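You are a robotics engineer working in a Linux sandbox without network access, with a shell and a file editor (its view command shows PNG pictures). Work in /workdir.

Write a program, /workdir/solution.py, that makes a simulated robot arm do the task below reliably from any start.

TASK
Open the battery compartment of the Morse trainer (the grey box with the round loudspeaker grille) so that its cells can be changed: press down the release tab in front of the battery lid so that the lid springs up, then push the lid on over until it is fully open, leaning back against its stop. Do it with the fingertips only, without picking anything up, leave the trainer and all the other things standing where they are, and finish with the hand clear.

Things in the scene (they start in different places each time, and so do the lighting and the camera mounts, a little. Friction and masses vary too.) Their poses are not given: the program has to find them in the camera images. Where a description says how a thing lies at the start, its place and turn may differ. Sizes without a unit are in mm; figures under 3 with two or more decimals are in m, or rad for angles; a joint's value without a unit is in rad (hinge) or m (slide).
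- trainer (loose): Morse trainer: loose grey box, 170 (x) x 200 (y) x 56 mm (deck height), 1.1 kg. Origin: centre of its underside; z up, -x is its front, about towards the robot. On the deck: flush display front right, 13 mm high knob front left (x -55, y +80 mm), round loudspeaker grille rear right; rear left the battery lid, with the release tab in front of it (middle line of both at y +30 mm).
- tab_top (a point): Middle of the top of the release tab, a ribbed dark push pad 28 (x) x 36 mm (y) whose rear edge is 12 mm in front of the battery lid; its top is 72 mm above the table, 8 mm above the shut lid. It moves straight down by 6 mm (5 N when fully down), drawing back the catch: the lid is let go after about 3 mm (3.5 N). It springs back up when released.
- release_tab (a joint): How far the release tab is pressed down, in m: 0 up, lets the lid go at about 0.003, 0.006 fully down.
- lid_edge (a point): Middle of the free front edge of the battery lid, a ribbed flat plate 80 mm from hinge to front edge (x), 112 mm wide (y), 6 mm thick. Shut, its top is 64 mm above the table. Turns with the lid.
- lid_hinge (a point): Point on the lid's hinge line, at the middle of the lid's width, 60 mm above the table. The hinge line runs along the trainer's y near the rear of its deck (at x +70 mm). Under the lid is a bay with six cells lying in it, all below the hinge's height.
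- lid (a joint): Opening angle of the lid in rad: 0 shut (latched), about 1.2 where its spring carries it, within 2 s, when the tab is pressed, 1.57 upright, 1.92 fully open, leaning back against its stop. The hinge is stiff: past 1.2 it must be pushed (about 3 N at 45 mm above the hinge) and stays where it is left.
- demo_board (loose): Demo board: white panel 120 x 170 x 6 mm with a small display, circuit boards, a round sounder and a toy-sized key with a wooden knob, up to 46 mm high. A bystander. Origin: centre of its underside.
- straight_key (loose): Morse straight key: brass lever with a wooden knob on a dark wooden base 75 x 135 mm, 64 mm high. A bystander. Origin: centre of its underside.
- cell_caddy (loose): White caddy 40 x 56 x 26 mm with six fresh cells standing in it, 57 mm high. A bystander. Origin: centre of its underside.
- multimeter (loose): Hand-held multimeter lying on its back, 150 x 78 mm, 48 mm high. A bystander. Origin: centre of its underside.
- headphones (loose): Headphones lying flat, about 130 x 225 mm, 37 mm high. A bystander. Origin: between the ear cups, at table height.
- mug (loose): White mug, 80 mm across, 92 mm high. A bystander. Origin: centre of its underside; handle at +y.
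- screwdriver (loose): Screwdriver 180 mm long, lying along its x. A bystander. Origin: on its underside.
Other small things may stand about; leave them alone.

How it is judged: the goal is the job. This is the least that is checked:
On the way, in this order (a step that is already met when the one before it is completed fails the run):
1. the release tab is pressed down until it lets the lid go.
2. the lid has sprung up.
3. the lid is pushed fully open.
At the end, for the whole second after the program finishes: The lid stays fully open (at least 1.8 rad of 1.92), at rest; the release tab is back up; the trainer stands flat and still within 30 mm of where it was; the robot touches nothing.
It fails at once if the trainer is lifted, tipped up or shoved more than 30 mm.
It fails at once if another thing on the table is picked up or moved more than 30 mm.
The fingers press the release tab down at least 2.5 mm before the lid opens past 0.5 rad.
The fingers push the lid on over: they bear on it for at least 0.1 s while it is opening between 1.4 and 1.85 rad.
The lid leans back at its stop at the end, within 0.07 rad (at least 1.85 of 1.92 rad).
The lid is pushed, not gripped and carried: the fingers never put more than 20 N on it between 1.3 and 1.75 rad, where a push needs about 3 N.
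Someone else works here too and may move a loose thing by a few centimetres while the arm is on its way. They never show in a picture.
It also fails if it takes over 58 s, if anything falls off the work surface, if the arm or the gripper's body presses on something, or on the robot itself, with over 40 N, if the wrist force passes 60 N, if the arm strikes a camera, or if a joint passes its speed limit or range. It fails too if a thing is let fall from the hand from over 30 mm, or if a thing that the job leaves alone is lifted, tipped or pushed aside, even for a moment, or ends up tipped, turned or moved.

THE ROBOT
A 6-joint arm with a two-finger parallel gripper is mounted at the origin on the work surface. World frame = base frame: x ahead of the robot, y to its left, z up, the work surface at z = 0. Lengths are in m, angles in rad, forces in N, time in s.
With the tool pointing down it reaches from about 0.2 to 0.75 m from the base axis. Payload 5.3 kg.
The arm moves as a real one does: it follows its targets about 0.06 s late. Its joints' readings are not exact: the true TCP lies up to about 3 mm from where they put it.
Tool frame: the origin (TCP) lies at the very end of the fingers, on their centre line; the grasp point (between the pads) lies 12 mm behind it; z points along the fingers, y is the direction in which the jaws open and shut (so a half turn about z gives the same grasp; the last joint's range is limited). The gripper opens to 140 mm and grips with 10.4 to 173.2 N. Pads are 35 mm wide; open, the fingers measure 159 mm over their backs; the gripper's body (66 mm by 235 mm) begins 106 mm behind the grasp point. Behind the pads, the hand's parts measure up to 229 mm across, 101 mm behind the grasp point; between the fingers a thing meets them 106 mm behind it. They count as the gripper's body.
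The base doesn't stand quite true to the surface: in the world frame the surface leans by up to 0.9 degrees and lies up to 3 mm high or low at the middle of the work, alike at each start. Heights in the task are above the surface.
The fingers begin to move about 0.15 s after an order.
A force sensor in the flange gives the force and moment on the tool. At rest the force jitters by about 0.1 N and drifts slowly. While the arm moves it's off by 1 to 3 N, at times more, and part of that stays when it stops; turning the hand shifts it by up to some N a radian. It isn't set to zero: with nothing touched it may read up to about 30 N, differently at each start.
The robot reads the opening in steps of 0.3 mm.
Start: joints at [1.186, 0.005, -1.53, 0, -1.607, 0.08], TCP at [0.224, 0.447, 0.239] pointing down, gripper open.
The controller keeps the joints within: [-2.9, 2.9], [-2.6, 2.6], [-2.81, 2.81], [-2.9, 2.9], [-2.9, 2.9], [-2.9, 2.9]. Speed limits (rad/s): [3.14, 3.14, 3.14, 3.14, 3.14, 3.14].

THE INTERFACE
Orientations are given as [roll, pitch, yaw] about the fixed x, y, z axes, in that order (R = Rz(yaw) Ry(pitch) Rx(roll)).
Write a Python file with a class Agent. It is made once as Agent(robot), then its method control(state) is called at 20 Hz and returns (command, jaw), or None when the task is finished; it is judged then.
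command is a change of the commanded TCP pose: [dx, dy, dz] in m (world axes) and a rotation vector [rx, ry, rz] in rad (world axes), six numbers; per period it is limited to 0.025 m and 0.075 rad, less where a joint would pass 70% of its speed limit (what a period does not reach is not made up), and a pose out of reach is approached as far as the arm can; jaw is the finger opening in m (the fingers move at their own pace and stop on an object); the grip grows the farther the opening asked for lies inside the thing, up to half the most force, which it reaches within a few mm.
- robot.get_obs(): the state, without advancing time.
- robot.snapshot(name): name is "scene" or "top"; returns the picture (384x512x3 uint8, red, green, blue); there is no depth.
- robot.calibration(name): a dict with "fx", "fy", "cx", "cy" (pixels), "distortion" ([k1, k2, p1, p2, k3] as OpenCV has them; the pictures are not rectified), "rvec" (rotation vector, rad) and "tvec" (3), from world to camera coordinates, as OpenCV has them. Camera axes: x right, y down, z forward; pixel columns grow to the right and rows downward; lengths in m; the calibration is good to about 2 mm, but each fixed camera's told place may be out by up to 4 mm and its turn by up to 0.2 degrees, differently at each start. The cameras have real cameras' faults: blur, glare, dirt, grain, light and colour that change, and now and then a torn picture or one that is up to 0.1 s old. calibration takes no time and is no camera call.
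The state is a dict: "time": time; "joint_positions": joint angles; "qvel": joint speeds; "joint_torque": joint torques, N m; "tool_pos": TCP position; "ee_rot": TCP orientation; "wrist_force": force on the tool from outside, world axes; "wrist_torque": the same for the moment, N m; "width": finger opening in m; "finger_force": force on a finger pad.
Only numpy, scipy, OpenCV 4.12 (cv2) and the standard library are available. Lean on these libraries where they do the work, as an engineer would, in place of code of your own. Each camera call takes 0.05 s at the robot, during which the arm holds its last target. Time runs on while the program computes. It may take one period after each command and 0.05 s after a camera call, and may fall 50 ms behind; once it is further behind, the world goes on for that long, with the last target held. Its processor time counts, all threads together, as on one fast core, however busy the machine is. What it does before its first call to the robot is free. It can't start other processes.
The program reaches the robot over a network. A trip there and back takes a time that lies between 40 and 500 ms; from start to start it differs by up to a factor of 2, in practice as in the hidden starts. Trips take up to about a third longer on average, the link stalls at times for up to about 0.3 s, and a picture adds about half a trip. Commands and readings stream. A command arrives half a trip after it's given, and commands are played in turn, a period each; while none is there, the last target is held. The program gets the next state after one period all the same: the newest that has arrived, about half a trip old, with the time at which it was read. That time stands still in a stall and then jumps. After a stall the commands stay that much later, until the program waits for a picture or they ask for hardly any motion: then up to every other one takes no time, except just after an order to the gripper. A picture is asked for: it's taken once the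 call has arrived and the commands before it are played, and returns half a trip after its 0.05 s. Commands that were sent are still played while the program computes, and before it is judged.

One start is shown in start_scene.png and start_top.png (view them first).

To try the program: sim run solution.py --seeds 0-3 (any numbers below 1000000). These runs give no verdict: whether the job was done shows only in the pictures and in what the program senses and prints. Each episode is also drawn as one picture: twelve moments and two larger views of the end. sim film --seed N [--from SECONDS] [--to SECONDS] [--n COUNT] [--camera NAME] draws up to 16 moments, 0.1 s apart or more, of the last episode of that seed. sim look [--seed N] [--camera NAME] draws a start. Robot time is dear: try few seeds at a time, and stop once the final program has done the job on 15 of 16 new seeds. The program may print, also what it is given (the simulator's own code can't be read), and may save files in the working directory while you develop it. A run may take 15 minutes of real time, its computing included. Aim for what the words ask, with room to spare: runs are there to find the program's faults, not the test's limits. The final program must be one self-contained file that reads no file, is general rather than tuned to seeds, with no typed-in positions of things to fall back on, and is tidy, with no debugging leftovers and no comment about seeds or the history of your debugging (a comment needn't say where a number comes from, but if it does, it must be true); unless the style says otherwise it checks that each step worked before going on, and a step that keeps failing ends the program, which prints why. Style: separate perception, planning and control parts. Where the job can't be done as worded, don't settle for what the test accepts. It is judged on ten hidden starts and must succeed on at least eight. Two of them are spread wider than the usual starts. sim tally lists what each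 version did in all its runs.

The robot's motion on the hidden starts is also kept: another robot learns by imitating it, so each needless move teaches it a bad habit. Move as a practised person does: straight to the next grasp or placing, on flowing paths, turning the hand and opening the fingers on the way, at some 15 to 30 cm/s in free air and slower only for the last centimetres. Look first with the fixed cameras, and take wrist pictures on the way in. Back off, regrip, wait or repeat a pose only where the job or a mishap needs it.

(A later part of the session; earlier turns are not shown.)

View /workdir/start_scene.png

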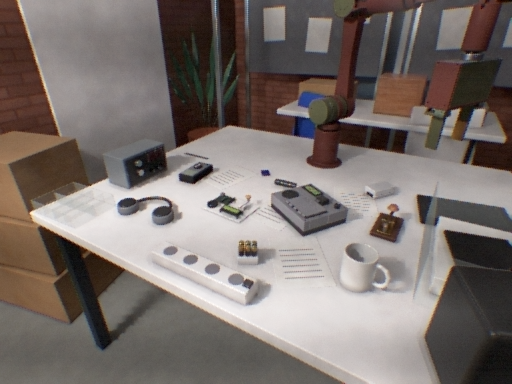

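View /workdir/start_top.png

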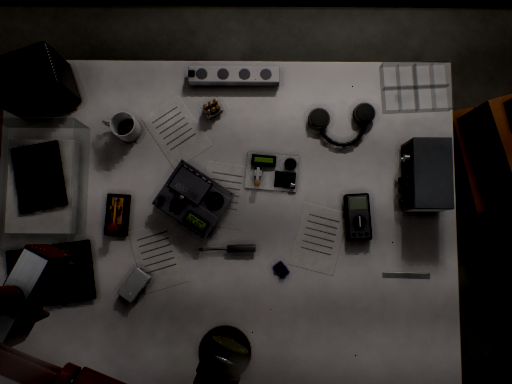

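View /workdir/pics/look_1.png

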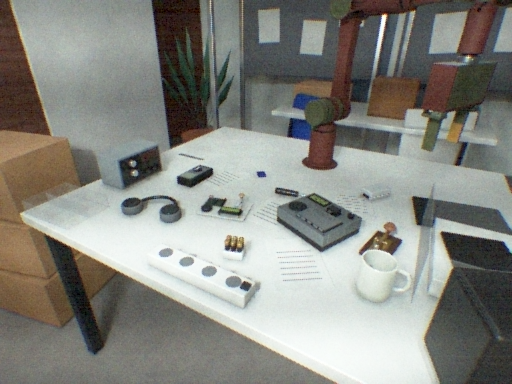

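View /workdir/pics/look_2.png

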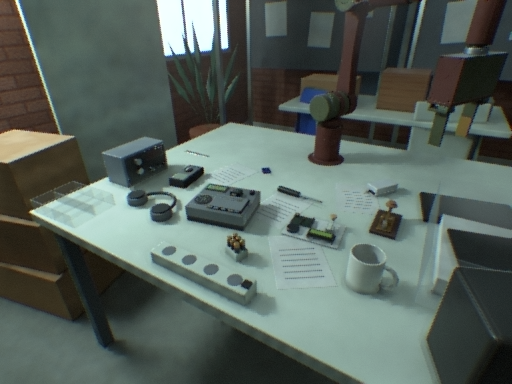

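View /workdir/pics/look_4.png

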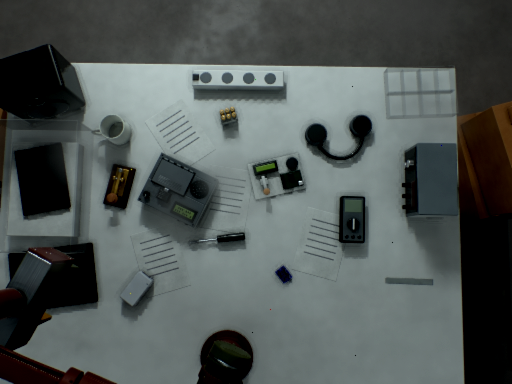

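```bash
cd /workdir; mkdir -p data; cat > grab.py <<'E'
import numpy as np, pickle, time, os
class Agent:
    def __init__(s, robot):
        s.r=robot
    def control(s, st):
        d={'st':st,'cal':{n:s.r.calibration(n) for n in('top','scene')},'img':[]}
        ts=[st['time']]
        for n in('top','scene','top','scene'):
            d['img'].append((n,s.r.snapshot(n))); ts.append(s.r.get_obs()['time'])
        print(ts)
        f='/workdir/data/g_%d.pkl'%time.time_ns()
        pickle.dump(d,open(f,'wb')); print(f)
        return None
E
time sim run grab.py --seeds 0-11; ls data pics; python3 -c "
import pickle,glob
d=pickle.load(open(sorted(glob.glob('data/*'))[0],'rb'));print(d['st'],d['cal'])"
```

```text
seed 0: ran (1.79 s)
  peaks (forces smoothed over 0.04 s; joint_speed as a share of its limit): {'wrist_N': 0.1, 'joint_speed': 0.0}
  printed:
    [0.0, 0.0917, 0.2083, 0.3583, 0.475]
    /workdir/data/g_1799217768373117209.pkl
seed 1: ran (1.77 s)
  peaks (forces smoothed over 0.04 s; joint_speed as a share of its limit): {'wrist_N': 0.1, 'joint_speed': 0.0}
  printed:
    [0.0, 0.0917, 0.2083, 0.325, 0.4417]
    /workdir/data/g_1799217768370877107.pkl
seed 2: ran (1.91 s)
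  peaks (forces smoothed over 0.04 s; joint_speed as a share of its limit): {'wrist_N': 0.1, 'joint_speed': 0.0}
  printed:
    [0.0, 0.1167, 0.275, 0.425, 0.575]
    /workdir/data/g_1799217768432699981.pkl
seed 3: ran (1.92 s)
  peaks (forces smoothed over 0.04 s; joint_speed as a share of its limit): {'wrist_N': 0.1, 'joint_speed': 0.0}
  printed:
    [0.0, 0.1167, 0.2667, 0.425, 0.5833]
    /workdir/data/g_1799217769057773758.pkl
seed 4: ran (1.92 s)
  peaks (forces smoothed over 0.04 s; joint_speed as a share of its limit): {'wrist_N': 0.1, 'joint_speed': 0.0}
  printed:
    [0.0, 0.125, 0.2833, 0.4333, 0.5833]
    /workdir/data/g_1799217771391582608.pkl
seed 5: ran (1.85 s)
  peaks (forces smoothed over 0.04 s; joint_speed as a share of its limit): {'wrist_N': 0.1, 'joint_speed': 0.0}
  printed:
    [0.0, 0.1083, 0.25, 0.3833, 0.5167]
    /workdir/data/g_1799217771358950564.pkl
seed 6: ran (1.87 s)
  peaks (forces smoothed over 0.04 s; joint_speed as a share of its limit): {'wrist_N': 0.1, 'joint_speed': 0.0}
  printed:
    [0.0, 0.1083, 0.2583, 0.3917, 0.5417]
    /workdir/data/g_1799217771413846324.pkl
seed 7: ran (1.76 s)
  peaks (forces smoothed over 0.04 s; joint_speed as a share of its limit): {'wrist_N': 0.1, 'joint_speed': 0.0}
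  printed:
    [0.0, 0.1, 0.2, 0.325, 0.4417]
    /workdir/data/g_1799217772118772458.pkl
seed 8: ran (1.9 s)
  peaks (forces smoothed over 0.04 s; joint_speed as a share of its limit): {'wrist_N': 0.1, 'joint_speed': 0.0}
  printed:
    [0.0, 0.125, 0.275, 0.425, 0.5667]
    /workdir/data/g_1799217774523089707.pkl
seed 9: ran (1.87 s)
  peaks (forces smoothed over 0.04 s; joint_speed as a share of its limit): {'wrist_N': 0.1, 'joint_speed': 0.0}
  printed:
    [0.0, 0.1167, 0.2667, 0.4, 0.5417]
    /workdir/data/g_1799217774258944608.pkl
seed 10: ran (1.92 s)
  peaks (forces smoothed over 0.04 s; joint_speed as a share of its limit): {'wrist_N': 0.1, 'joint_speed': 0.0}
  printed:
    [0.0, 0.1167, 0.2667, 0.4167, 0.5833]
    /workdir/data/g_1799217774355005267.pkl
seed 11: ran (1.77 s)
  peaks (forces smoothed over 0.04 s; joint_speed as a share of its limit): {'wrist_N': 0.1, 'joint_speed': 0.0}
  printed:
    [0.0, 0.0917, 0.2167, 0.325, 0.4583]
    /workdir/data/g_1799217775026417387.pkl
12 run
data:
g_1799217768370877107.pkl
g_1799217768373117209.pkl
g_1799217768432699981.pkl
g_1799217769057773758.pkl
g_1799217771358950564.pkl
g_1799217771391582608.pkl
g_1799217771413846324.pkl
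g_1799217772118772458.pkl
g_1799217774258944608.pkl
g_1799217774355005267.pkl
g_1799217774523089707.pkl
g_1799217775026417387.pkl

pics:
look_1.png
look_2.png
look_3.png
look_4.png
{'time': 0.0, 'joint_positions': array([ 1.18620645e+00,  5.61295614e-03, -1.53024251e+00,  1.51091417e-04,
       -1.60668797e+00,  8.02119257e-02]), 'qvel': array([-2.50680185e-04,  1.37538579e-04, -3.63905591e-04, -4.04802701e-05,
        2.34777772e-04,  1.10396677e-03]), 'joint_torque': array([-1.26329873e-01, -2.86727668e+01,  2.83108379e+01, -1.66305148e+00,
       -5.61254070e-02,  3.83497322e-03]), 'tool_pos': array([0.22394702, 0.44675471, 0.23802446]), 'ee_rot': array([-3.14151832e+00,  9.59822459e-04,  1.10599991e+00]), 'wrist_force': array([  1.80923913, -12.97609252,  -5.69917286]), 'wrist_torque': array([-0.12574529,  0.06281846, -0.16742569]), 'finger_force': 0.0, 'width': 0.14028} {'top': {'fx': 488.384, 'fy': 488.15999999999997, 'cx': 255.15866666666668, 'cy': 190.46533333333335, 'distortion': array([0., 0., 0., 0., 0.]), 'rvec': array([ 2.1890342 , -2.15677509,  0.12538033]), 'tvec': array([-0.10155758,  0.52884421,  1.52956088])}, 'scene': {'fx': 304.576, 'fy': 304.272, 'cx': 250.17199999999997, 'cy': 190.57999999999998, 'distortion': array([0., 0., 0., 0., 0.]), 'rvec': array([ 1.16061437,  2.04487846, -1.21413515]), 'tvec': array([ 0.35602064, -0.15439878,  1.43958391])}}

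real	0m9.317s
user	0m0.012s
sys	0m0.012s
```

```bash
cd /workdir; cat > tl.py <<'E'
import pickle,glob,cv2,numpy as np
def load(): return [pickle.load(open(f,'rb')) for f in sorted(glob.glob('/workdir/data/g_*'))]
def rect(img,c,z,x0=.2,x1=.85,y0=-.4,y1=.4,res=.002):
    xs=np.arange(x1,x0,-res);ys=np.arange(y1,y0,-res)
    X,Y=np.meshgrid(xs,ys,indexing='ij');P=np.stack([X,Y,X*0+z],-1).reshape(-1,3)
    K=np.array([[c['fx'],0,c['cx']],[0,c['fy'],c['cy']],[0,0,1]])
    uv=cv2.projectPoints(P,c['rvec'],c['tvec'],K,c['distortion'])[0].reshape(X.shape+(2,)).astype('f')
    return cv2.remap(img,uv[...,0],uv[...,1],cv2.INTER_CUBIC)
E
python3 -c "
from tl import *
D=load()
for d in D:
  for n in d['cal']:
    c=d['cal'][n];R=cv2.Rodrigues(c['rvec'])[0];print(n,(-R.T@c['tvec']).round(3),round(c['fx']),c['distortion'],end=' | ')
  print()
for k,n in enumerate(['top','scene']):
  T=[rect(d['img'][k][1],d['cal'][n],.056) for d in D]
  cv2.imwrite(n+'.png',np.vstack([np.hstack(T[i:i+4]) for i in(0,4,8)])[...,::-1])
"
```

View /workdir/top.png

View /workdir/scene.png

```text
top [ 0.368 -0.078  1.577] 488 [0. 0. 0. 0. 0.] | scene [1.323 0.392 0.566] 305 [0. 0. 0. 0. 0.] | 
top [ 0.366 -0.098  1.594] 488 [0. 0. 0. 0. 0.] | scene [1.339 0.372 0.563] 305 [0. 0. 0. 0. 0.] | 
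top [ 0.364 -0.106  1.576] 488 [0. 0. 0. 0. 0.] | scene [1.312 0.397 0.56 ] 305 [0. 0. 0. 0. 0.] | 
top [ 0.393 -0.109  1.609] 488 [0. 0. 0. 0. 0.] | scene [1.329 0.396 0.56 ] 305 [0. 0. 0. 0. 0.] | 
top [ 0.371 -0.098  1.609] 488 [0. 0. 0. 0. 0.] | scene [1.35  0.392 0.561] 305 [0. 0. 0. 0. 0.] | 
top [ 0.384 -0.107  1.602] 488 [0. 0. 0. 0. 0.] | scene [1.352 0.388 0.553] 305 [0. 0. 0. 0. 0.] | 
top [ 0.363 -0.094  1.574] 488 [0. 0. 0. 0. 0.] | scene [1.341 0.398 0.569] 305 [0. 0. 0. 0. 0.] | 
top [ 0.353 -0.098  1.585] 488 [0. 0. 0. 0. 0.] | scene [1.315 0.377 0.54 ] 305 [0. 0. 0. 0. 0.] | 
top [ 0.38  -0.104  1.593] 488 [0. 0. 0. 0. 0.] | scene [1.312 0.391 0.568] 305 [0. 0. 0. 0. 0.] | 
top [ 0.363 -0.104  1.598] 488 [0. 0. 0. 0. 0.] | scene [1.35  0.384 0.541] 305 [0. 0. 0. 0. 0.] | 
top [ 0.367 -0.083  1.61 ] 488 [0. 0. 0. 0. 0.] | scene [1.337 0.41  0.559] 305 [0. 0. 0. 0. 0.] | 
top [ 0.379 -0.097  1.611] 488 [0. 0. 0. 0. 0.] | scene [1.321 0.387 0.573] 305 [0. 0. 0. 0. 0.] |
```

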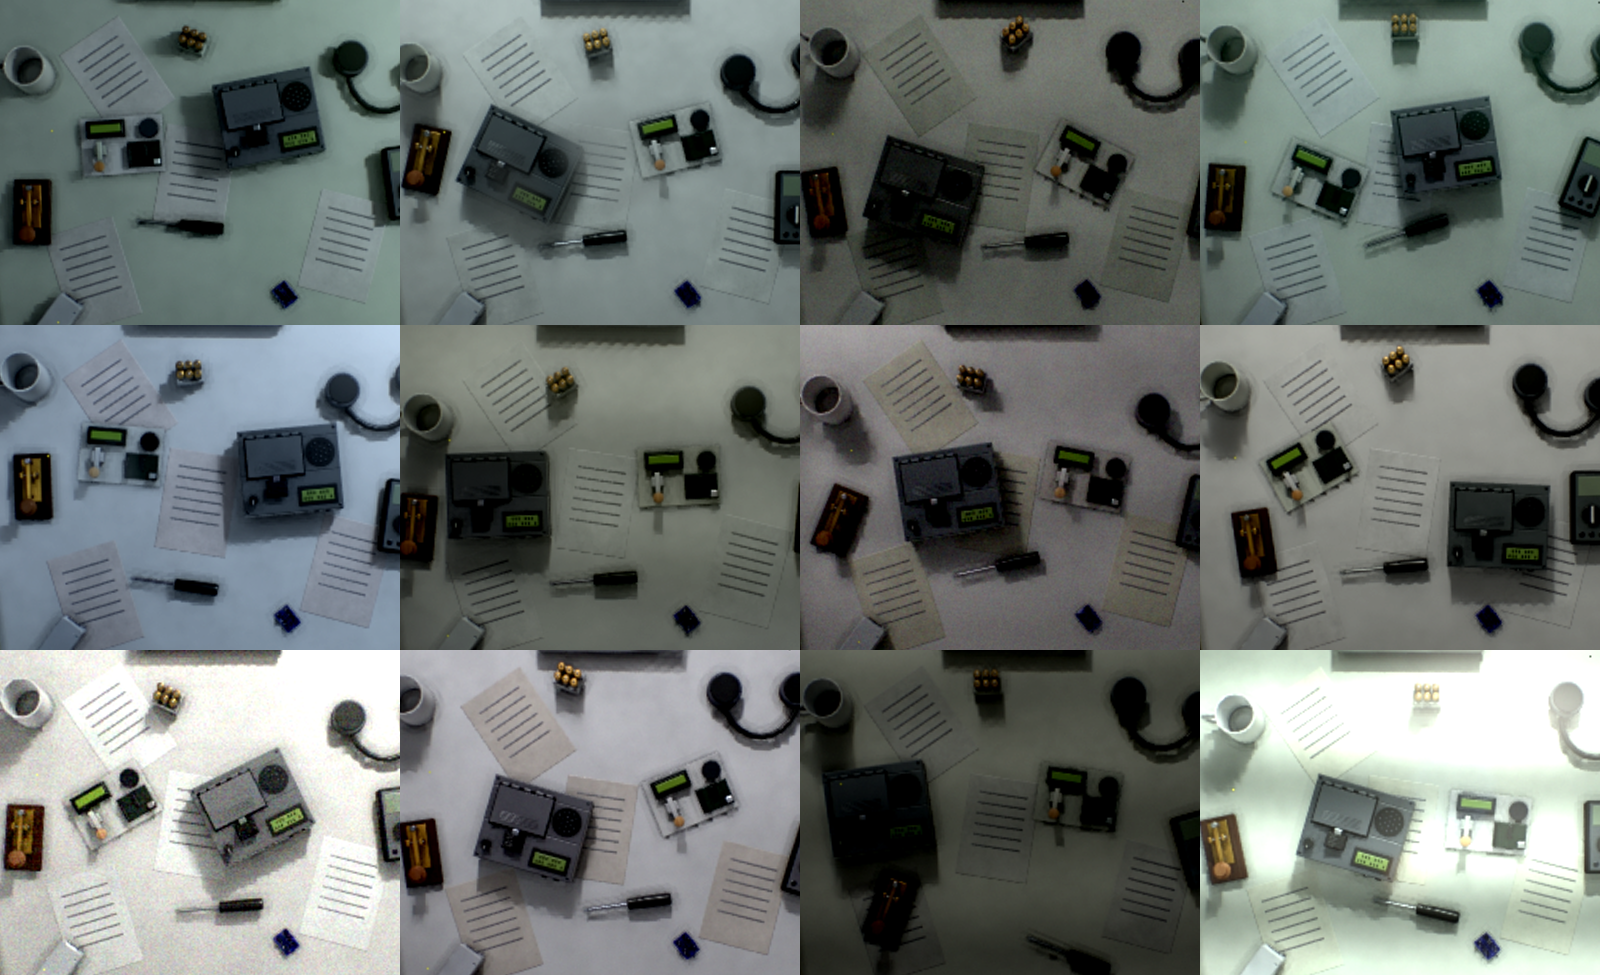

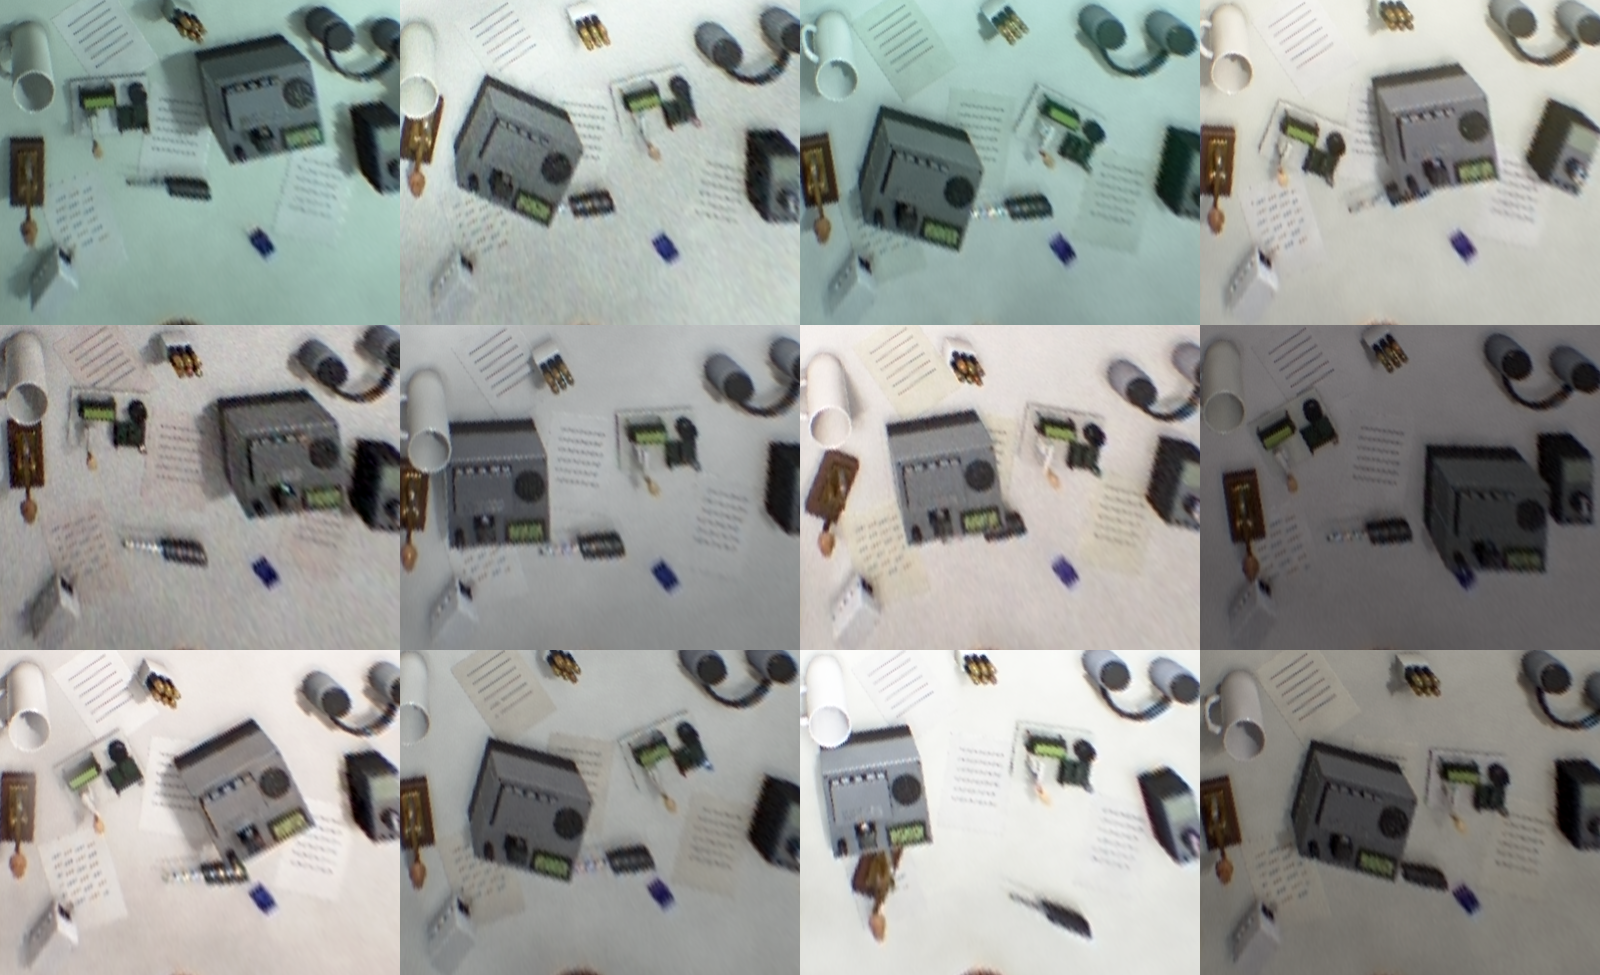

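```bash
cd /workdir; cat > avg.py <<'E'
from tl import *
D=load()
def tmpl(yaw,res,n=66):
    s=4;u=(n/2-(np.arange(n*s)+.5)/s)*res*1000
    X,Y=np.meshgrid(u,u,indexing='ij');c,sn=np.cos(yaw),np.sin(yaw);x=c*X+sn*Y;y=-sn*X+c*Y
    T=np.ones_like(x);b=lambda x0,x1,y0,y1:(x>x0)&(x<x1)&(y>y0)&(y<y1)
    T[b(-85,85,-100,100)]=.35;T[np.hypot(x-32,y+63)<29]=.1;T[b(-70,-34,-86,-10)]=.1;T[b(-63,-41,-77,-19)]=.55;T[b(-50,-22,12,48)]=.1;T[np.hypot(x+55,y-80)<11]=.1
    return cv2.resize(np.log(T).astype('f'),(n,n),interpolation=cv2.INTER_AREA)
def view(img,c,p,z,res=.0005,h=.13):
    u=np.arange(h,-h,-res)-res/2;x,y=np.meshgrid(u,u,indexing='ij');cs,sn=np.cos(p[2]),np.sin(p[2])
    P=np.stack([p[0]+cs*x-sn*y,p[1]+sn*x+cs*y,x*0+z],-1).reshape(-1,3)
    K=np.array([[c['fx'],0,c['cx']],[0,c['fy'],c['cy']],[0,0,1]]);R=cv2.Rodrigues(c['rvec'])[0]
    q=(P@R.T+c['tvec'])@K.T;uv=(q[:,:2]/q[:,2:]).reshape(x.shape+(2,)).astype('f')
    return cv2.remap(img,uv[...,0],uv[...,1],cv2.INTER_CUBIC)
hp=lambda a:a-cv2.GaussianBlur(a,(0,0),5)
A=[];B=[];PP=[]
for d in D:
    im=(d['img'][0][1].astype('f')+d['img'][2][1])/2
    g=hp(np.log(np.maximum(rect(im,d['cal']['top'],.056).mean(2),0)+5));best=(-1,)
    for yaw in np.radians(np.arange(-40,40,1.)):
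        r=cv2.matchTemplate(g,hp(tmpl(yaw,.002,140))[10:-10,10:-10],cv2.TM_CCOEFF_NORMED);_,m,_,l=cv2.minMaxLoc(r)
        if m>best[0]:best=(m,.85-(l[1]+59.5)*.002,.4-(l[0]+59.5)*.002,yaw)
    print(np.round(best,3));PP.append(best[1:])
    a=view(im,d['cal']['top'],best[1:],.056);A.append(a/np.median(a[120:400,80:440],axis=(0,1))*110)
    a=view((d['img'][1][1].astype('f')+d['img'][3][1])/2,d['cal']['scene'],best[1:],.056);B.append(a/np.median(a[120:400,80:440],axis=(0,1))*110)
np.save('pp.npy',PP)
def al(A):
    ref=np.mean(A,0)
    for it in range(2):
        O=[]
        for a in A:
            m=np.zeros(a.shape[:2],'u1');m[110:420,80:440]=1
            W=cv2.findTransformECC(ref.mean(2).astype('f'),a.mean(2).astype('f'),np.eye(2,3,dtype='f'),cv2.MOTION_EUCLIDEAN,(3,50,1e-4),m,5)[1]
            O.append(cv2.warpAffine(a,W,a.shape[:2],flags=cv2.WARP_INVERSE_MAP|1))
        ref=np.mean(O,0)
    return ref
o=[]
for S in(A,B):
    r=cv2.resize(np.clip(al(S),0,255).astype('u1'),None,fx=1.5,fy=1.5)
    for k in range(-120,121,20):
        p=int(390-k*3);cv2.line(r,(p,0),(p,12),(255,0,0));cv2.line(r,(0,p),(12,p),(255,0,0));cv2.putText(r,str(k),(p-10,25),0,.4,(255,0,0));cv2.putText(r,str(k),(14,p+4),0,.4,(255,0,0))
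    o.append(r)
cv2.imwrite('z.png',np.hstack(o)[...,::-1])
E
python3 avg.py
```

View /workdir/z.png

```text
[ 0.52   0.613 -0.137  0.209]
[ 0.364  0.523  0.165 -0.436]
[ 0.353  0.469  0.155 -0.314]
[ 0.478  0.559 -0.091  0.14 ]
[ 0.472  0.559 -0.181  0.087]
[0.479 0.509 0.207 0.035]
[ 0.364  0.645 -0.111 -0.209]
[ 0.515  0.447 -0.197 -0.035]
[ 0.409  0.535 -0.103  0.454]
[ 0.473  0.491  0.137 -0.262]
[ 0.332  0.653 -0.091 -0.14 ]
[ 0.511  0.493  0.091 -0.279]
Traceback (most recent call last):
  File "/workdir/avg.py", line 39, in <module>
    r=cv2.resize(np.clip(al(S),0,255).astype('u1'),None,fx=1.5,fy=1.5)
                         ~~^^^
  File "/workdir/avg.py", line 33, in al
    W=cv2.findTransformECC(ref.mean(2).astype('f'),a.mean(2).astype('f'),np.eye(2,3,dtype='f'),cv2.MOTION_EUCLIDEAN,(3,50,1e-4),m,5)[1]
      ~~~~~~~~~~~~~~~~~~~~^^^^^^^^^^^^^^^^^^^^^^^^^^^^^^^^^^^^^^^^^^^^^^^^^^^^^^^^^^^^^^^^^^^^^^^^^^^^^^^^^^^^^^^^^^^^^^^^^^^^^^^^^^
cv2.error: OpenCV(4.12.0) /io/opencv/modules/video/src/ecc.cpp:589: error: (-7:Iterations do not converge) The algorithm stopped before its convergence. The correlation is going to be minimized. Images may be uncorrelated or non-overlapped in function 'findTransformECC'
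```

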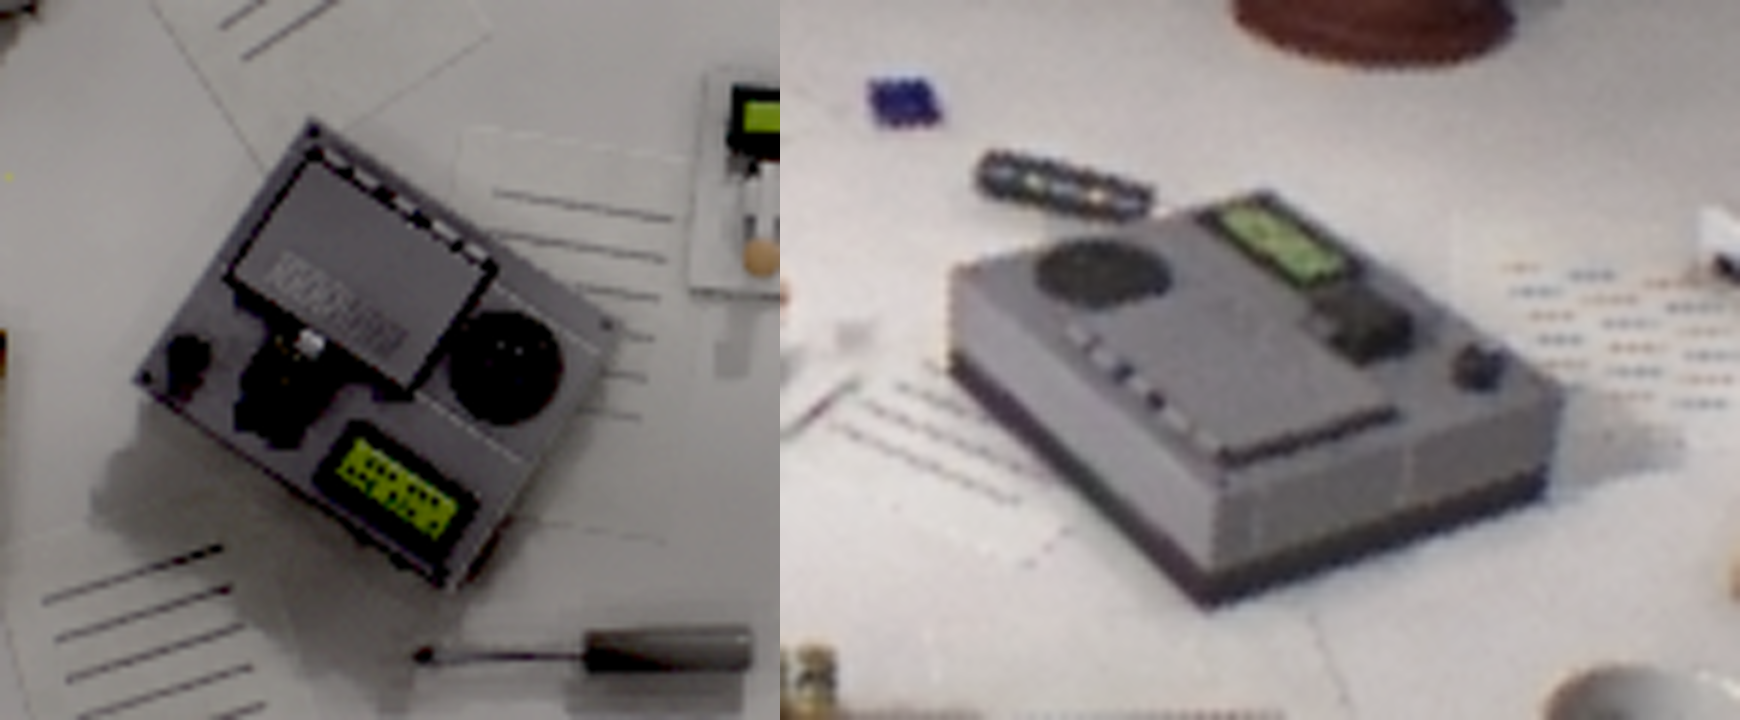

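```bash
cd /workdir; sed -i 's/^for d in D:/for d in [D[i] for i in (0,1,2,3,4,5,7,8,9,11)]:/' avg.py; python3 avg.py >/dev/null
```

View /workdir/z.png

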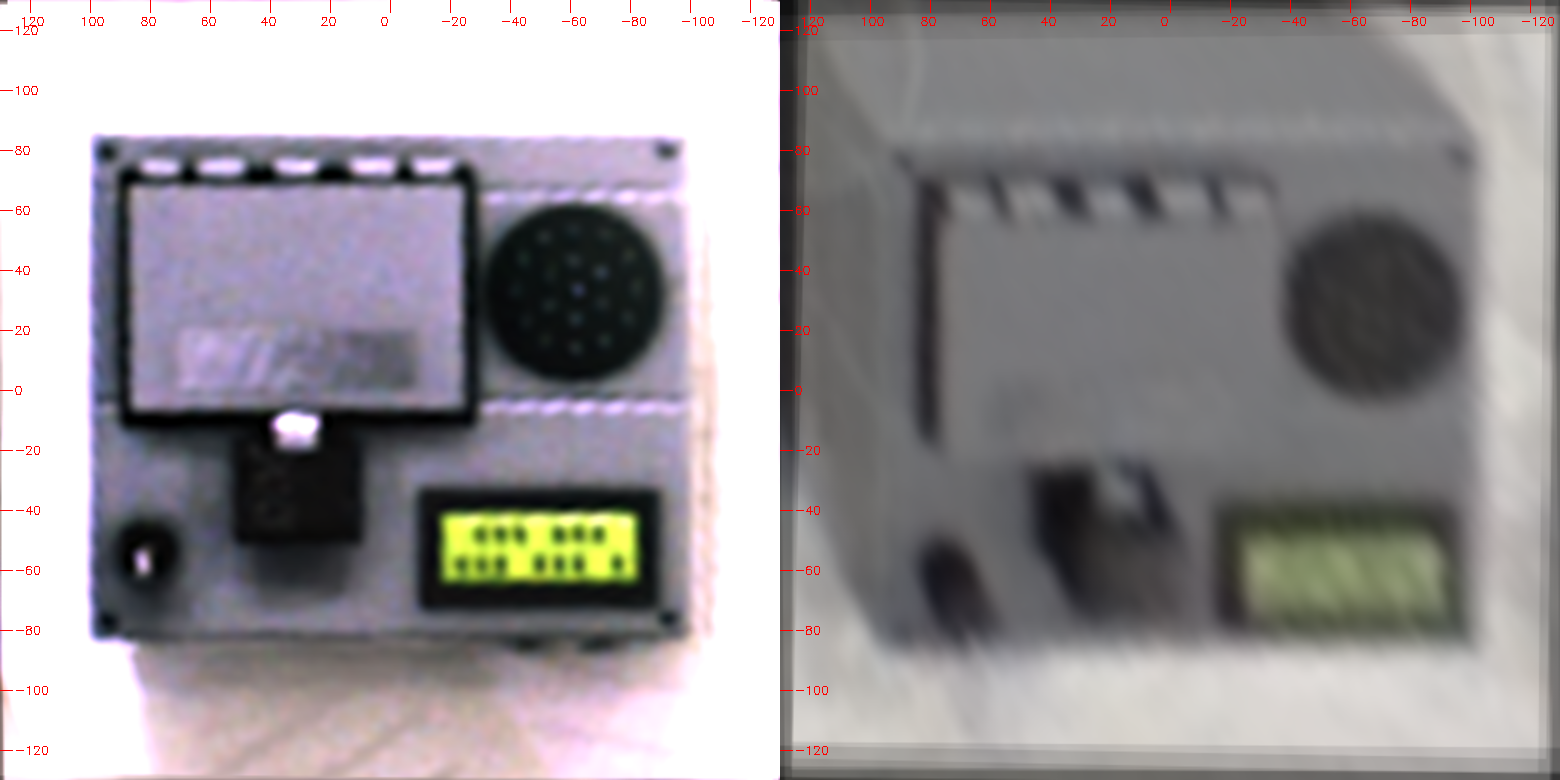

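```bash
cd /workdir; cat > perc.py <<'E'
from dataclasses import dataclass

import cv2
import numpy as np
from scipy.spatial.transform import Rotation

cv2.setNumThreads(1)

# ------------------------------------------------------------------ the trainer
# In its own frame: origin at the centre of the underside, -x to the front, metres.

DECK_Z = 0.056
TAB_TOP = np.array([-0.036, 0.030, 0.072])
HINGE = np.array([0.070, 0.030, 0.060])
LID_LENGTH, LID_WIDTH = 0.080, 0.112
LID_INNER, LID_OUTER = -0.002, 0.004      # its two faces, measured from the hinge line
LID_SPRUNG, LID_STOP = 1.2, 1.92


@dataclass
class Pose:
    """Where the trainer stands in the world."""
    origin: np.ndarray
    yaw: float

    @property
    def axes(self):
        c, s = np.cos(self.yaw), np.sin(self.yaw)
        return np.array([[c, -s, 0.0], [s, c, 0.0], [0.0, 0.0, 1.0]])

    def to_world(self, points):
        return np.asarray(points) @ self.axes.T + self.origin

    def to_local(self, points):
        return (np.asarray(points) - self.origin) @ self.axes


def on_lid(points, angle):
    """Trainer coordinates of points (along the lid from the hinge, across, off the lid)."""
    c, s = np.cos(angle), np.sin(angle)
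    return HINGE + np.asarray(points) @ np.array([[-c, 0, s], [0, 1, 0], [s, 0, c]])


# ------------------------------------------------------------------- perception

def rectangle(x0, x1, y0, y1, z):
    return np.array([[x0, y0, z], [x1, y0, z], [x1, y1, z], [x0, y1, z]])


def disc(x, y, radius, z):
    a = np.linspace(0, 2 * np.pi, 24, endpoint=False)
    return np.column_stack([x + radius * np.cos(a), y + radius * np.sin(a), np.full(a.size, z)])


def block(outline, z):
    """The corners of a level outline extruded to the height z."""
    return np.vstack([outline, outline * [1, 1, 0] + [0, 0, z]])


def lid_corners(angle):
    outline = rectangle(0, LID_LENGTH, -LID_WIDTH / 2, LID_WIDTH / 2, LID_INNER)
    return on_lid(block(outline, LID_OUTER), angle)


TABLE, GREY, DARK, GREEN, METAL = (200,) * 3, (85,) * 3, (30,) * 3, (100, 135, 50), (130,) * 3
DECK = rectangle(-0.085, 0.085, -0.100, 0.100, DECK_Z)


def trainer_parts(lid_angle):
    """Convex parts and their colours, in the order in which they are painted."""
    return [
        (block(DECK, 0.0), GREY),
        (block(disc(0.031, -0.062, 0.030, DECK_Z), 0.058), DARK),               # grille
        (rectangle(-0.074, -0.034, -0.090, -0.010, 0.057), DARK),               # display
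        (rectangle(-0.066, -0.042, -0.083, -0.017, 0.057), GREEN),
        (block(disc(-0.055, 0.080, 0.011, DECK_Z), 0.069), DARK),               # knob
        (rectangle(-0.013, 0.073, -0.030, 0.090, DECK_Z), DARK),                # bay
        (rectangle(-0.053, -0.013, 0.009, 0.051, DECK_Z), DARK),                # tab
        (block(rectangle(-0.050, -0.022, 0.012, 0.048, DECK_Z), 0.072), DARK),
        (rectangle(-0.020, -0.008, 0.022, 0.038, 0.066), METAL),                # catch
        (lid_corners(lid_angle), GREY),
    ]


class Camera:
    def __init__(self, calibration):
        c = calibration
        self.matrix = np.array([[c["fx"], 0, c["cx"]], [0, c["fy"], c["cy"]], [0, 0, 1]])
        self.distortion = np.asarray(c["distortion"], float)
        self.rotation = Rotation.from_rotvec(np.ravel(c["rvec"])).as_matrix()
        self.shift = np.ravel(c["tvec"])
        self.centre = -self.rotation.T @ self.shift

    def level_view(self, picture, grid):
        """The picture, resampled on a grid that lies in a level plane."""
        to_camera = self.rotation @ grid.to_world + np.outer(self.shift, [0, 0, 1])
        maps = cv2.initUndistortRectifyMap(self.matrix, self.distortion, np.linalg.inv(to_camera),
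                                           np.eye(3), grid.size, cv2.CV_32FC1)
        return cv2.remap(picture, *maps, cv2.INTER_LINEAR, borderMode=cv2.BORDER_REPLICATE)


class Grid:
    """Square cells in the plane of the deck of a trainer at the given pose, centred on it."""

    def __init__(self, pose, half_x, half_y, cell):
        self.pose, self.cell = pose, cell
        self.half = np.array([round(half_x / cell), round(half_y / cell)])
        self.size = tuple(int(n) for n in 2 * self.half + 1)
        corner = pose.to_world([*(-self.half * cell), DECK_Z])
        self.to_world = np.column_stack([pose.axes[:, :2] * cell, corner])   # of (column, row, 1)

    def cells(self, points, eye):
        """Where world points appear in the grid, seen from the eye."""
        points, eye = self.pose.to_local(points), self.pose.to_local(eye)
        reach = (DECK_Z - eye[2]) / (points[:, 2:] - eye[2])
        return (eye + (points - eye) * reach)[:, :2] / self.cell + self.half

    def paint(self, parts, pose, eye, background, fine=3):
        """A level view of the parts."""
        canvas = np.full((self.size[1] * fine, self.size[0] * fine, 3), background, np.uint8)
        for corners, colour in parts:
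            cells = (self.cells(pose.to_world(corners), eye) + 0.5) * fine - 0.5
            hull = cv2.convexHull(np.round(cells * 16).astype(np.int32))
            cv2.fillConvexPoly(canvas, hull, colour, shift=4)
        return cv2.resize(canvas, self.size, interpolation=cv2.INTER_AREA).astype(np.float32)


def features(view, cell):
    """Local contrast and greenness, both largely free of the light's strength and colour."""
    view = np.log(cv2.GaussianBlur(view, (0, 0), 0.002 / cell) + 6)
    light = cv2.transform(view, np.float32([[0.25, 0.6, 0.15], [0.0, 1.0, -1.0]]))
    light -= cv2.GaussianBlur(light, (0, 0), 0.010 / cell)
    spread = cv2.GaussianBlur(light[..., 0] ** 2, (0, 0), 0.015 / cell)
    return light / np.sqrt(spread + 0.04 ** 2)[..., None]


def search(views, area, yaws, lid_angle):
    """The pose in the area at which the painted trainer best matches all the views."""
    seen = [features(camera.level_view(picture, area), area.cell) for camera, picture in views]
    stamp = Grid(area.pose, 0.125, 0.125, area.cell)
    parts = trainer_parts(lid_angle)
    best_score, best = -np.inf, None
    for yaw in yaws:
        total = 0
        for (camera, _), image in zip(views, seen):
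            model = stamp.paint(parts, Pose(area.pose.origin, yaw), camera.centre, TABLE)
            match = cv2.matchTemplate(image, features(model, area.cell), cv2.TM_CCOEFF_NORMED)
            total = total + cv2.dilate(match, np.ones((3, 3))) + 0.1 * match
        _, score, _, at = cv2.minMaxLoc(total)
        if score > best_score:
            offset = (at + stamp.half - area.half) * area.cell
            best_score, best = score, Pose(area.pose.to_world([*offset, 0.0]), yaw)
    return best


def refine(camera, picture, pose, lid_angle):
    """Aligns the painted deck with one picture. Returns the pose and the correlation."""
    parts = trainer_parts(lid_angle)
    score = 0.0
    for _ in range(2):
        grid = Grid(pose, 0.115, 0.130, 0.002)
        seen = features(camera.level_view(picture, grid), grid.cell)[..., 0].copy()
        model = features(grid.paint(parts, pose, camera.centre, TABLE), grid.cell)[..., 0].copy()
        deck = grid.paint([(DECK, (1, 1, 1))], pose, camera.centre, 0, fine=1)[..., 0]
        try:
            score, warp = cv2.findTransformECC(
                seen, model, np.eye(2, 3, dtype=np.float32), cv2.MOTION_EUCLIDEAN,
                (cv2.TERM_CRITERIA_COUNT | cv2.TERM_CRITERIA_EPS, 25, 1e-4), deck.astype(np.uint8), 3)
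        except cv2.error:
            return pose, 0.0
        warp = cv2.invertAffineTransform(warp)
        offset = (warp @ [*grid.half, 1] - grid.half) * grid.cell
        pose = Pose(pose.to_world([*offset, 0.0]), pose.yaw + np.arctan2(warp[1, 0], warp[0, 0]))
    return pose, score
E
cat > t1.py <<'E'
from perc import *
from tl import load
import time
D=load();O=[]
for d in D:
  for k in (0,2):
    V=[(Camera(d['cal'][n]),im.astype('f')) for n,im in d['img'][k:k+2]]
    t=time.process_time()
    p=search(V,Grid(Pose(np.array([.52,0,0]),0),.4,.55,.005),np.radians(np.arange(-70,71,7)),0)
    t1=time.process_time()
    R=[refine(c,im,p,0) for c,im in V];t2=time.process_time()
    print(p.origin[:2].round(3),round(np.degrees(p.yaw)),'|',*['%7.1f %7.1f %6.1f s%.2f |'%(*(r.origin[:2]*1e3),np.degrees(r.yaw),s) for r,s in R],((R[1][0].origin-R[0][0].origin)[:2]*1e3).round(1),'%.2f %.2f'%(t1-t,t2-t1))
  for (c,im),(r,s) in zip(V,R):
    g=Grid(r,.13,.13,.001);v=c.level_view(im,g);v=np.clip(v/np.median(v[60:200,60:200])*100,0,255).astype('u1')
    for P,_ in trainer_parts(0): cv2.polylines(v,[cv2.convexHull((g.cells(r.to_world(P),c.centre)*16).astype('i'))],True,(255,0,0),1,shift=4)
    O.append(v)
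cv2.imwrite('z.png',np.vstack([np.hstack(O[i:i+6]) for i in range(0,24,6)])[...,::-1])
E
python3 t1.py
```

View /workdir/z.png

```text
[ 0.615 -0.14 ] 14 |   615.1  -136.8   11.4 s0.84 |   622.5  -141.6   12.1 s0.74 | [ 7.4 -4.8] 0.19 0.02
[ 0.615 -0.14 ] 14 |   615.1  -136.8   11.3 s0.84 |   622.5  -141.6   12.1 s0.74 | [ 7.4 -4.8] 0.11 0.02
[0.52 0.16] -28 |   522.5   164.0  -24.7 s0.79 |   512.5   158.4  -25.1 s0.77 | [-10.   -5.6] 0.11 0.02
[0.52 0.16] -28 |   522.5   164.0  -24.7 s0.79 |   512.6   158.4  -25.0 s0.76 | [-9.9 -5.6] 0.11 0.02
[0.46  0.155] -14 |   468.5   155.8  -17.2 s0.68 |   455.7   151.6  -17.6 s0.76 | [-12.8  -4.2] 0.11 0.02
[0.46  0.155] -14 |   468.6   155.9  -17.3 s0.65 |   455.7   151.6  -17.7 s0.76 | [-12.9  -4.3] 0.10 0.02
[ 0.56 -0.09] 7 |   558.8   -91.8    9.4 s0.79 |   559.8   -89.6    8.3 s0.78 | [1.  2.2] 0.10 0.02
[ 0.56 -0.09] 7 |   558.8   -91.8    9.4 s0.79 |   559.8   -89.6    8.3 s0.78 | [1.  2.2] 0.11 0.03
[ 0.56  -0.185] 7 |   559.9  -180.0    5.5 s0.81 |   559.0  -186.7    4.8 s0.67 | [-0.9 -6.8] 0.11 0.02
[ 0.56 -0.18] 7 |   559.9  -179.9    5.5 s0.81 |   558.7  -186.8    4.9 s0.67 | [-1.1 -6.9] 0.11 0.02
[0.505 0.205] 0 |   509.9   207.6    2.5 s0.76 |   496.6   203.9    1.3 s0.76 | [-13.3  -3.7] 0.11 0.02
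[0.505 0.205] 0 |   509.9   207.7    2.5 s0.75 |   496.5   203.9    1.3 s0.76 | [-13.4  -3.8] 0.11 0.03
[0.515 0.1  ] 7 |   515.9   103.7    9.4 s0.73 |   510.5    98.8    8.3 s0.78 | [-5.4 -4.9] 0.11 0.02
[0.515 0.1  ] 7 |   515.9   103.7    9.4 s0.73 |   510.5    98.9    8.3 s0.78 | [-5.4 -4.8] 0.11 0.02
[ 0.445 -0.195] 0 |   447.9  -195.9   -1.9 s0.79 |   443.0  -196.5   -3.1 s0.67 | [-4.9 -0.6] 0.11 0.02
[ 0.445 -0.195] 0 |   447.9  -195.9   -1.9 s0.79 |   443.2  -196.6   -3.1 s0.67 | [-4.7 -0.7] 0.11 0.02
[ 0.535 -0.105] 28 |   536.3  -103.8   26.5 s0.82 |   529.9  -106.1   27.0 s0.78 | [-6.4 -2.3] 0.11 0.02
[ 0.535 -0.105] 28 |   536.3  -103.8   26.6 s0.82 |   529.9  -106.1   27.0 s0.78 | [-6.4 -2.3] 0.11 0.02
[0.49  0.135] -14 |   492.0   135.7  -15.2 s0.78 |   491.6   132.4  -16.5 s0.77 | [-0.4 -3.2] 0.11 0.02
[0.49  0.135] -14 |   492.0   135.7  -15.2 s0.78 |   491.5   132.4  -16.5 s0.77 | [-0.5 -3.3] 0.11 0.02
[0.535 0.245] 7 |   533.3   246.1    8.8 s0.56 |   533.6   246.0    7.9 s0.78 | [ 0.3 -0.1] 0.11 0.02
[0.535 0.245] 7 |   532.7   245.8    8.7 s0.61 |   533.6   246.0    7.9 s0.78 | [0.9 0.1] 0.11 0.02
[0.495 0.09 ] -14 |   493.5    91.0  -15.6 s0.83 |   494.0    82.8  -16.7 s0.75 | [ 0.5 -8.2] 0.11 0.02
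[0.495 0.09 ] -14 |   493.5    91.0  -15.6 s0.83 |   494.0    82.8  -16.7 s0.75 | [ 0.5 -8.2] 0.11 0.02
```

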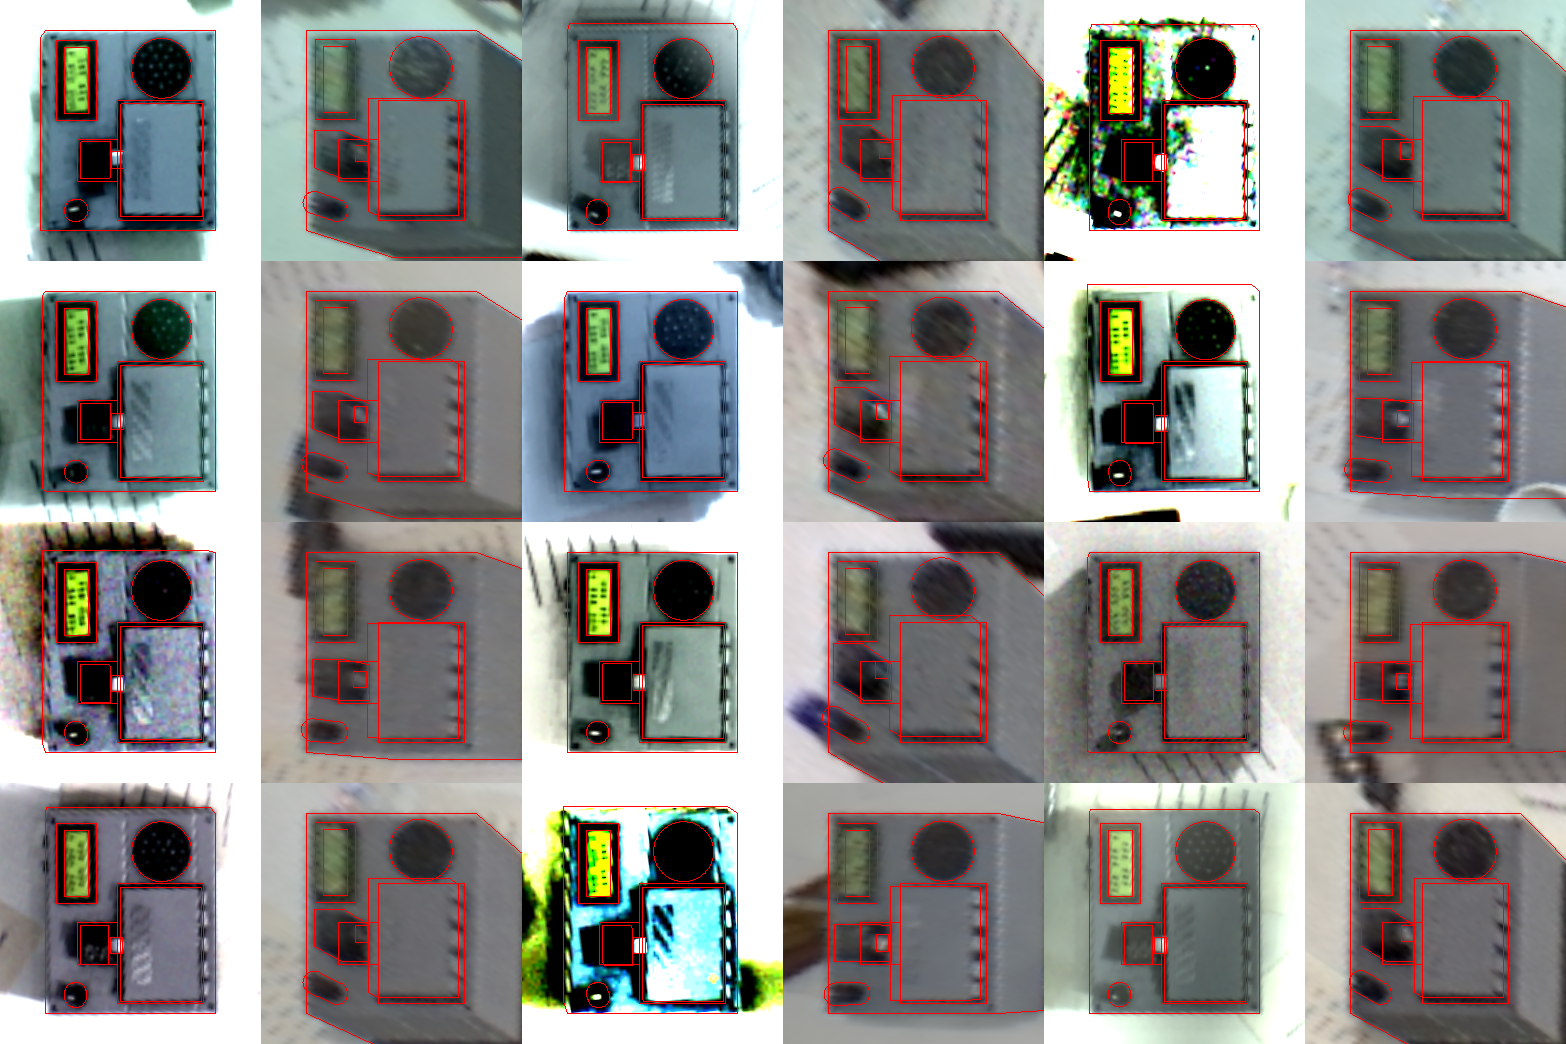

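```bash
cd /workdir; cat > exp_tail.py <<'E'

import pickle,time
def fuse(views,fits):
    A=np.diag([0,0,1.]);b=np.zeros(3)
    for (c,_),(p,s) in zip(views,fits):
        d=p.to_world([0,0,DECK_Z])-c.centre;d/=np.linalg.norm(d);M=np.eye(3)-np.outer(d,d);A=A+M;b=b+M@p.origin
    return Pose(np.linalg.solve(A,b),.7*fits[0][0].yaw+.3*fits[1][0].yaw)
class Agent:
    def __init__(s,r):
        s.r=r;s.g=s.run();s.log=[];s.pics=[];s.ph='';s.cal={n:r.calibration(n) for n in('top','scene')}
    def control(s,st):
        s.st=st
        if not s.log: s.cmd=np.array(st['tool_pos']);s.yaw=st['ee_rot'][2]
        s.log.append((s.ph,st,s.cmd.copy()))
        try: p,y=next(s.g)
        except StopIteration:
            f='/workdir/data/e_%d.pkl'%time.time_ns();pickle.dump(dict(log=s.log,pics=s.pics,cal=s.cal,pose=(s.P.origin,s.P.yaw)),open(f,'wb'));print(f);return None
        c=np.r_[p-s.cmd,0,0,y-s.yaw];s.cmd=p;s.yaw=y
        return c,.002
    def snap(s,n):
        im=s.r.snapshot(n);s.pics.append((s.ph,n,im,s.r.get_obs()));return Camera(s.cal[n]),im.astype('f')
    def go(s,pts,T,yaw=None):
        y0=s.yaw;yaw=y0 if yaw is None else yaw;pts=[s.cmd]+list(pts);n=int(T*20)
        for i in range(1,n+1):
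            t=i/n;u=t*t*(3-2*t);q=list(pts)
            while len(q)>1:q=[a+(b-a)*u for a,b in zip(q,q[1:])]
            yield q[0],y0+(yaw-y0)*u
    def hold(s,n):
        for i in range(n): yield s.cmd,s.yaw
    def run(s):
        V=[s.snap('top'),s.snap('scene')]
        p=search(V,Grid(Pose(np.array([.52,0,0]),0),.4,.55,.005),np.radians(np.arange(-70,71,7)),0)
        F=[refine(c,im,p,0) for c,im in V];P=s.P=fuse(V,F);print(P)
        s.ph='go';h=P.to_world(TAB_TOP+[-.004,0,.035])
        yield from s.go([h+[0,0,.1],h],np.linalg.norm(h-s.cmd)/.2+.3,P.yaw+np.pi/2)
        s.ph='hover';V=[s.snap('scene')]
        p=search(V,Grid(F[1][0],.2,.2,.005),P.yaw+np.radians([-14,-7,0,7,14]),0);r,sc=refine(*V[0],p,0)
        print('shift',r.origin-F[1][0].origin,r.yaw-F[1][0].yaw,sc);s.snap('top')
        P=s.P=Pose(P.origin+r.origin-F[1][0].origin,P.yaw+r.yaw-F[1][0].yaw)
        yield from s.go([P.to_world(TAB_TOP+[-.004,0,.012])],.6,P.yaw+np.pi/2)
        s.ph='press';f0=s.st['wrist_force'].copy()
        while s.st['wrist_force'][2]-f0[2]<7 and s.cmd[2]>.05: yield s.cmd-[0,0,.0005],s.yaw
        s.ph='held';yield from s.hold(4)
        s.ph='up';yield from s.go([P.to_world([-.04,.03,.12]),P.to_world([0,.03,.12])],.9)
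        s.ph='sprung';s.snap('scene');yield from s.hold(16);s.snap('scene');s.snap('top')
        s.ph='push';f0=s.st['wrist_force'].copy();a=P.axes[:,0]
        while (s.st['wrist_force']-f0)@-a<5.5 and P.to_local(s.cmd)[0]<.09:
            yield s.cmd+a*(.002 if P.to_local(s.cmd)[0]<.065 else .0005),s.yaw
        s.ph='back';yield from s.go([P.to_world([.02,.03,.13]),P.to_world([-.09,.03,.2])],1.2)
        s.ph='end';s.snap('scene');s.snap('top')
E
cat perc.py exp_tail.py > exp.py; sim run exp.py --seeds 0-2
```

```text
seed 0: ran (14.56 s, 0.16 s of it while the program computed)
  peaks (forces smoothed over 0.04 s; joint_speed as a share of its limit): {'wrist_N': 18.61, 'joint_speed': 0.22}
  printed:
    Pose(origin=array([0.52122824, 0.16196875, 0.00256371]), yaw=np.float64(-0.43301696957560043))
    shift [ 0.00037946 -0.0001287   0.        ] -0.002415891618875343 0.7524973399252102
    /workdir/data/e_1799217974476870635.pkl
seed 1: ran (15.98 s, 0.15 s of it while the program computed)
  peaks (forces smoothed over 0.04 s; joint_speed as a share of its limit): {'wrist_N': 18.28, 'joint_speed': 0.35}
  printed:
    Pose(origin=array([ 0.61796861, -0.13992189, -0.00095557]), yaw=np.float64(0.20213110070576432))
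    shift [ 5.94509313e-05 -3.64483071e-05  0.00000000e+00] 0.0007551390808657465 0.7265059265214394
    /workdir/data/e_1799217974948986243.pkl
seed 2: ran (14.8 s, 0.15 s of it while the program computed)
  peaks (forces smoothed over 0.04 s; joint_speed as a share of its limit): {'wrist_N': 23.07, 'joint_speed': 0.25}
  printed:
    Pose(origin=array([0.46681328, 0.15480444, 0.00290962]), yaw=np.float64(-0.30212609704426496))
    shift [ 3.16475875e-04 -3.07394294e-05  0.00000000e+00] -0.001548355999693718 0.7496897143876665
    /workdir/data/e_1799217974538581870.pkl
seed 0 drawn, picture: /workdir/pics/film_15_0.png
seed 1 drawn, picture: /workdir/pics/film_15_1.png
seed 2 drawn, picture: /workdir/pics/film_15_2.png
3 run
```

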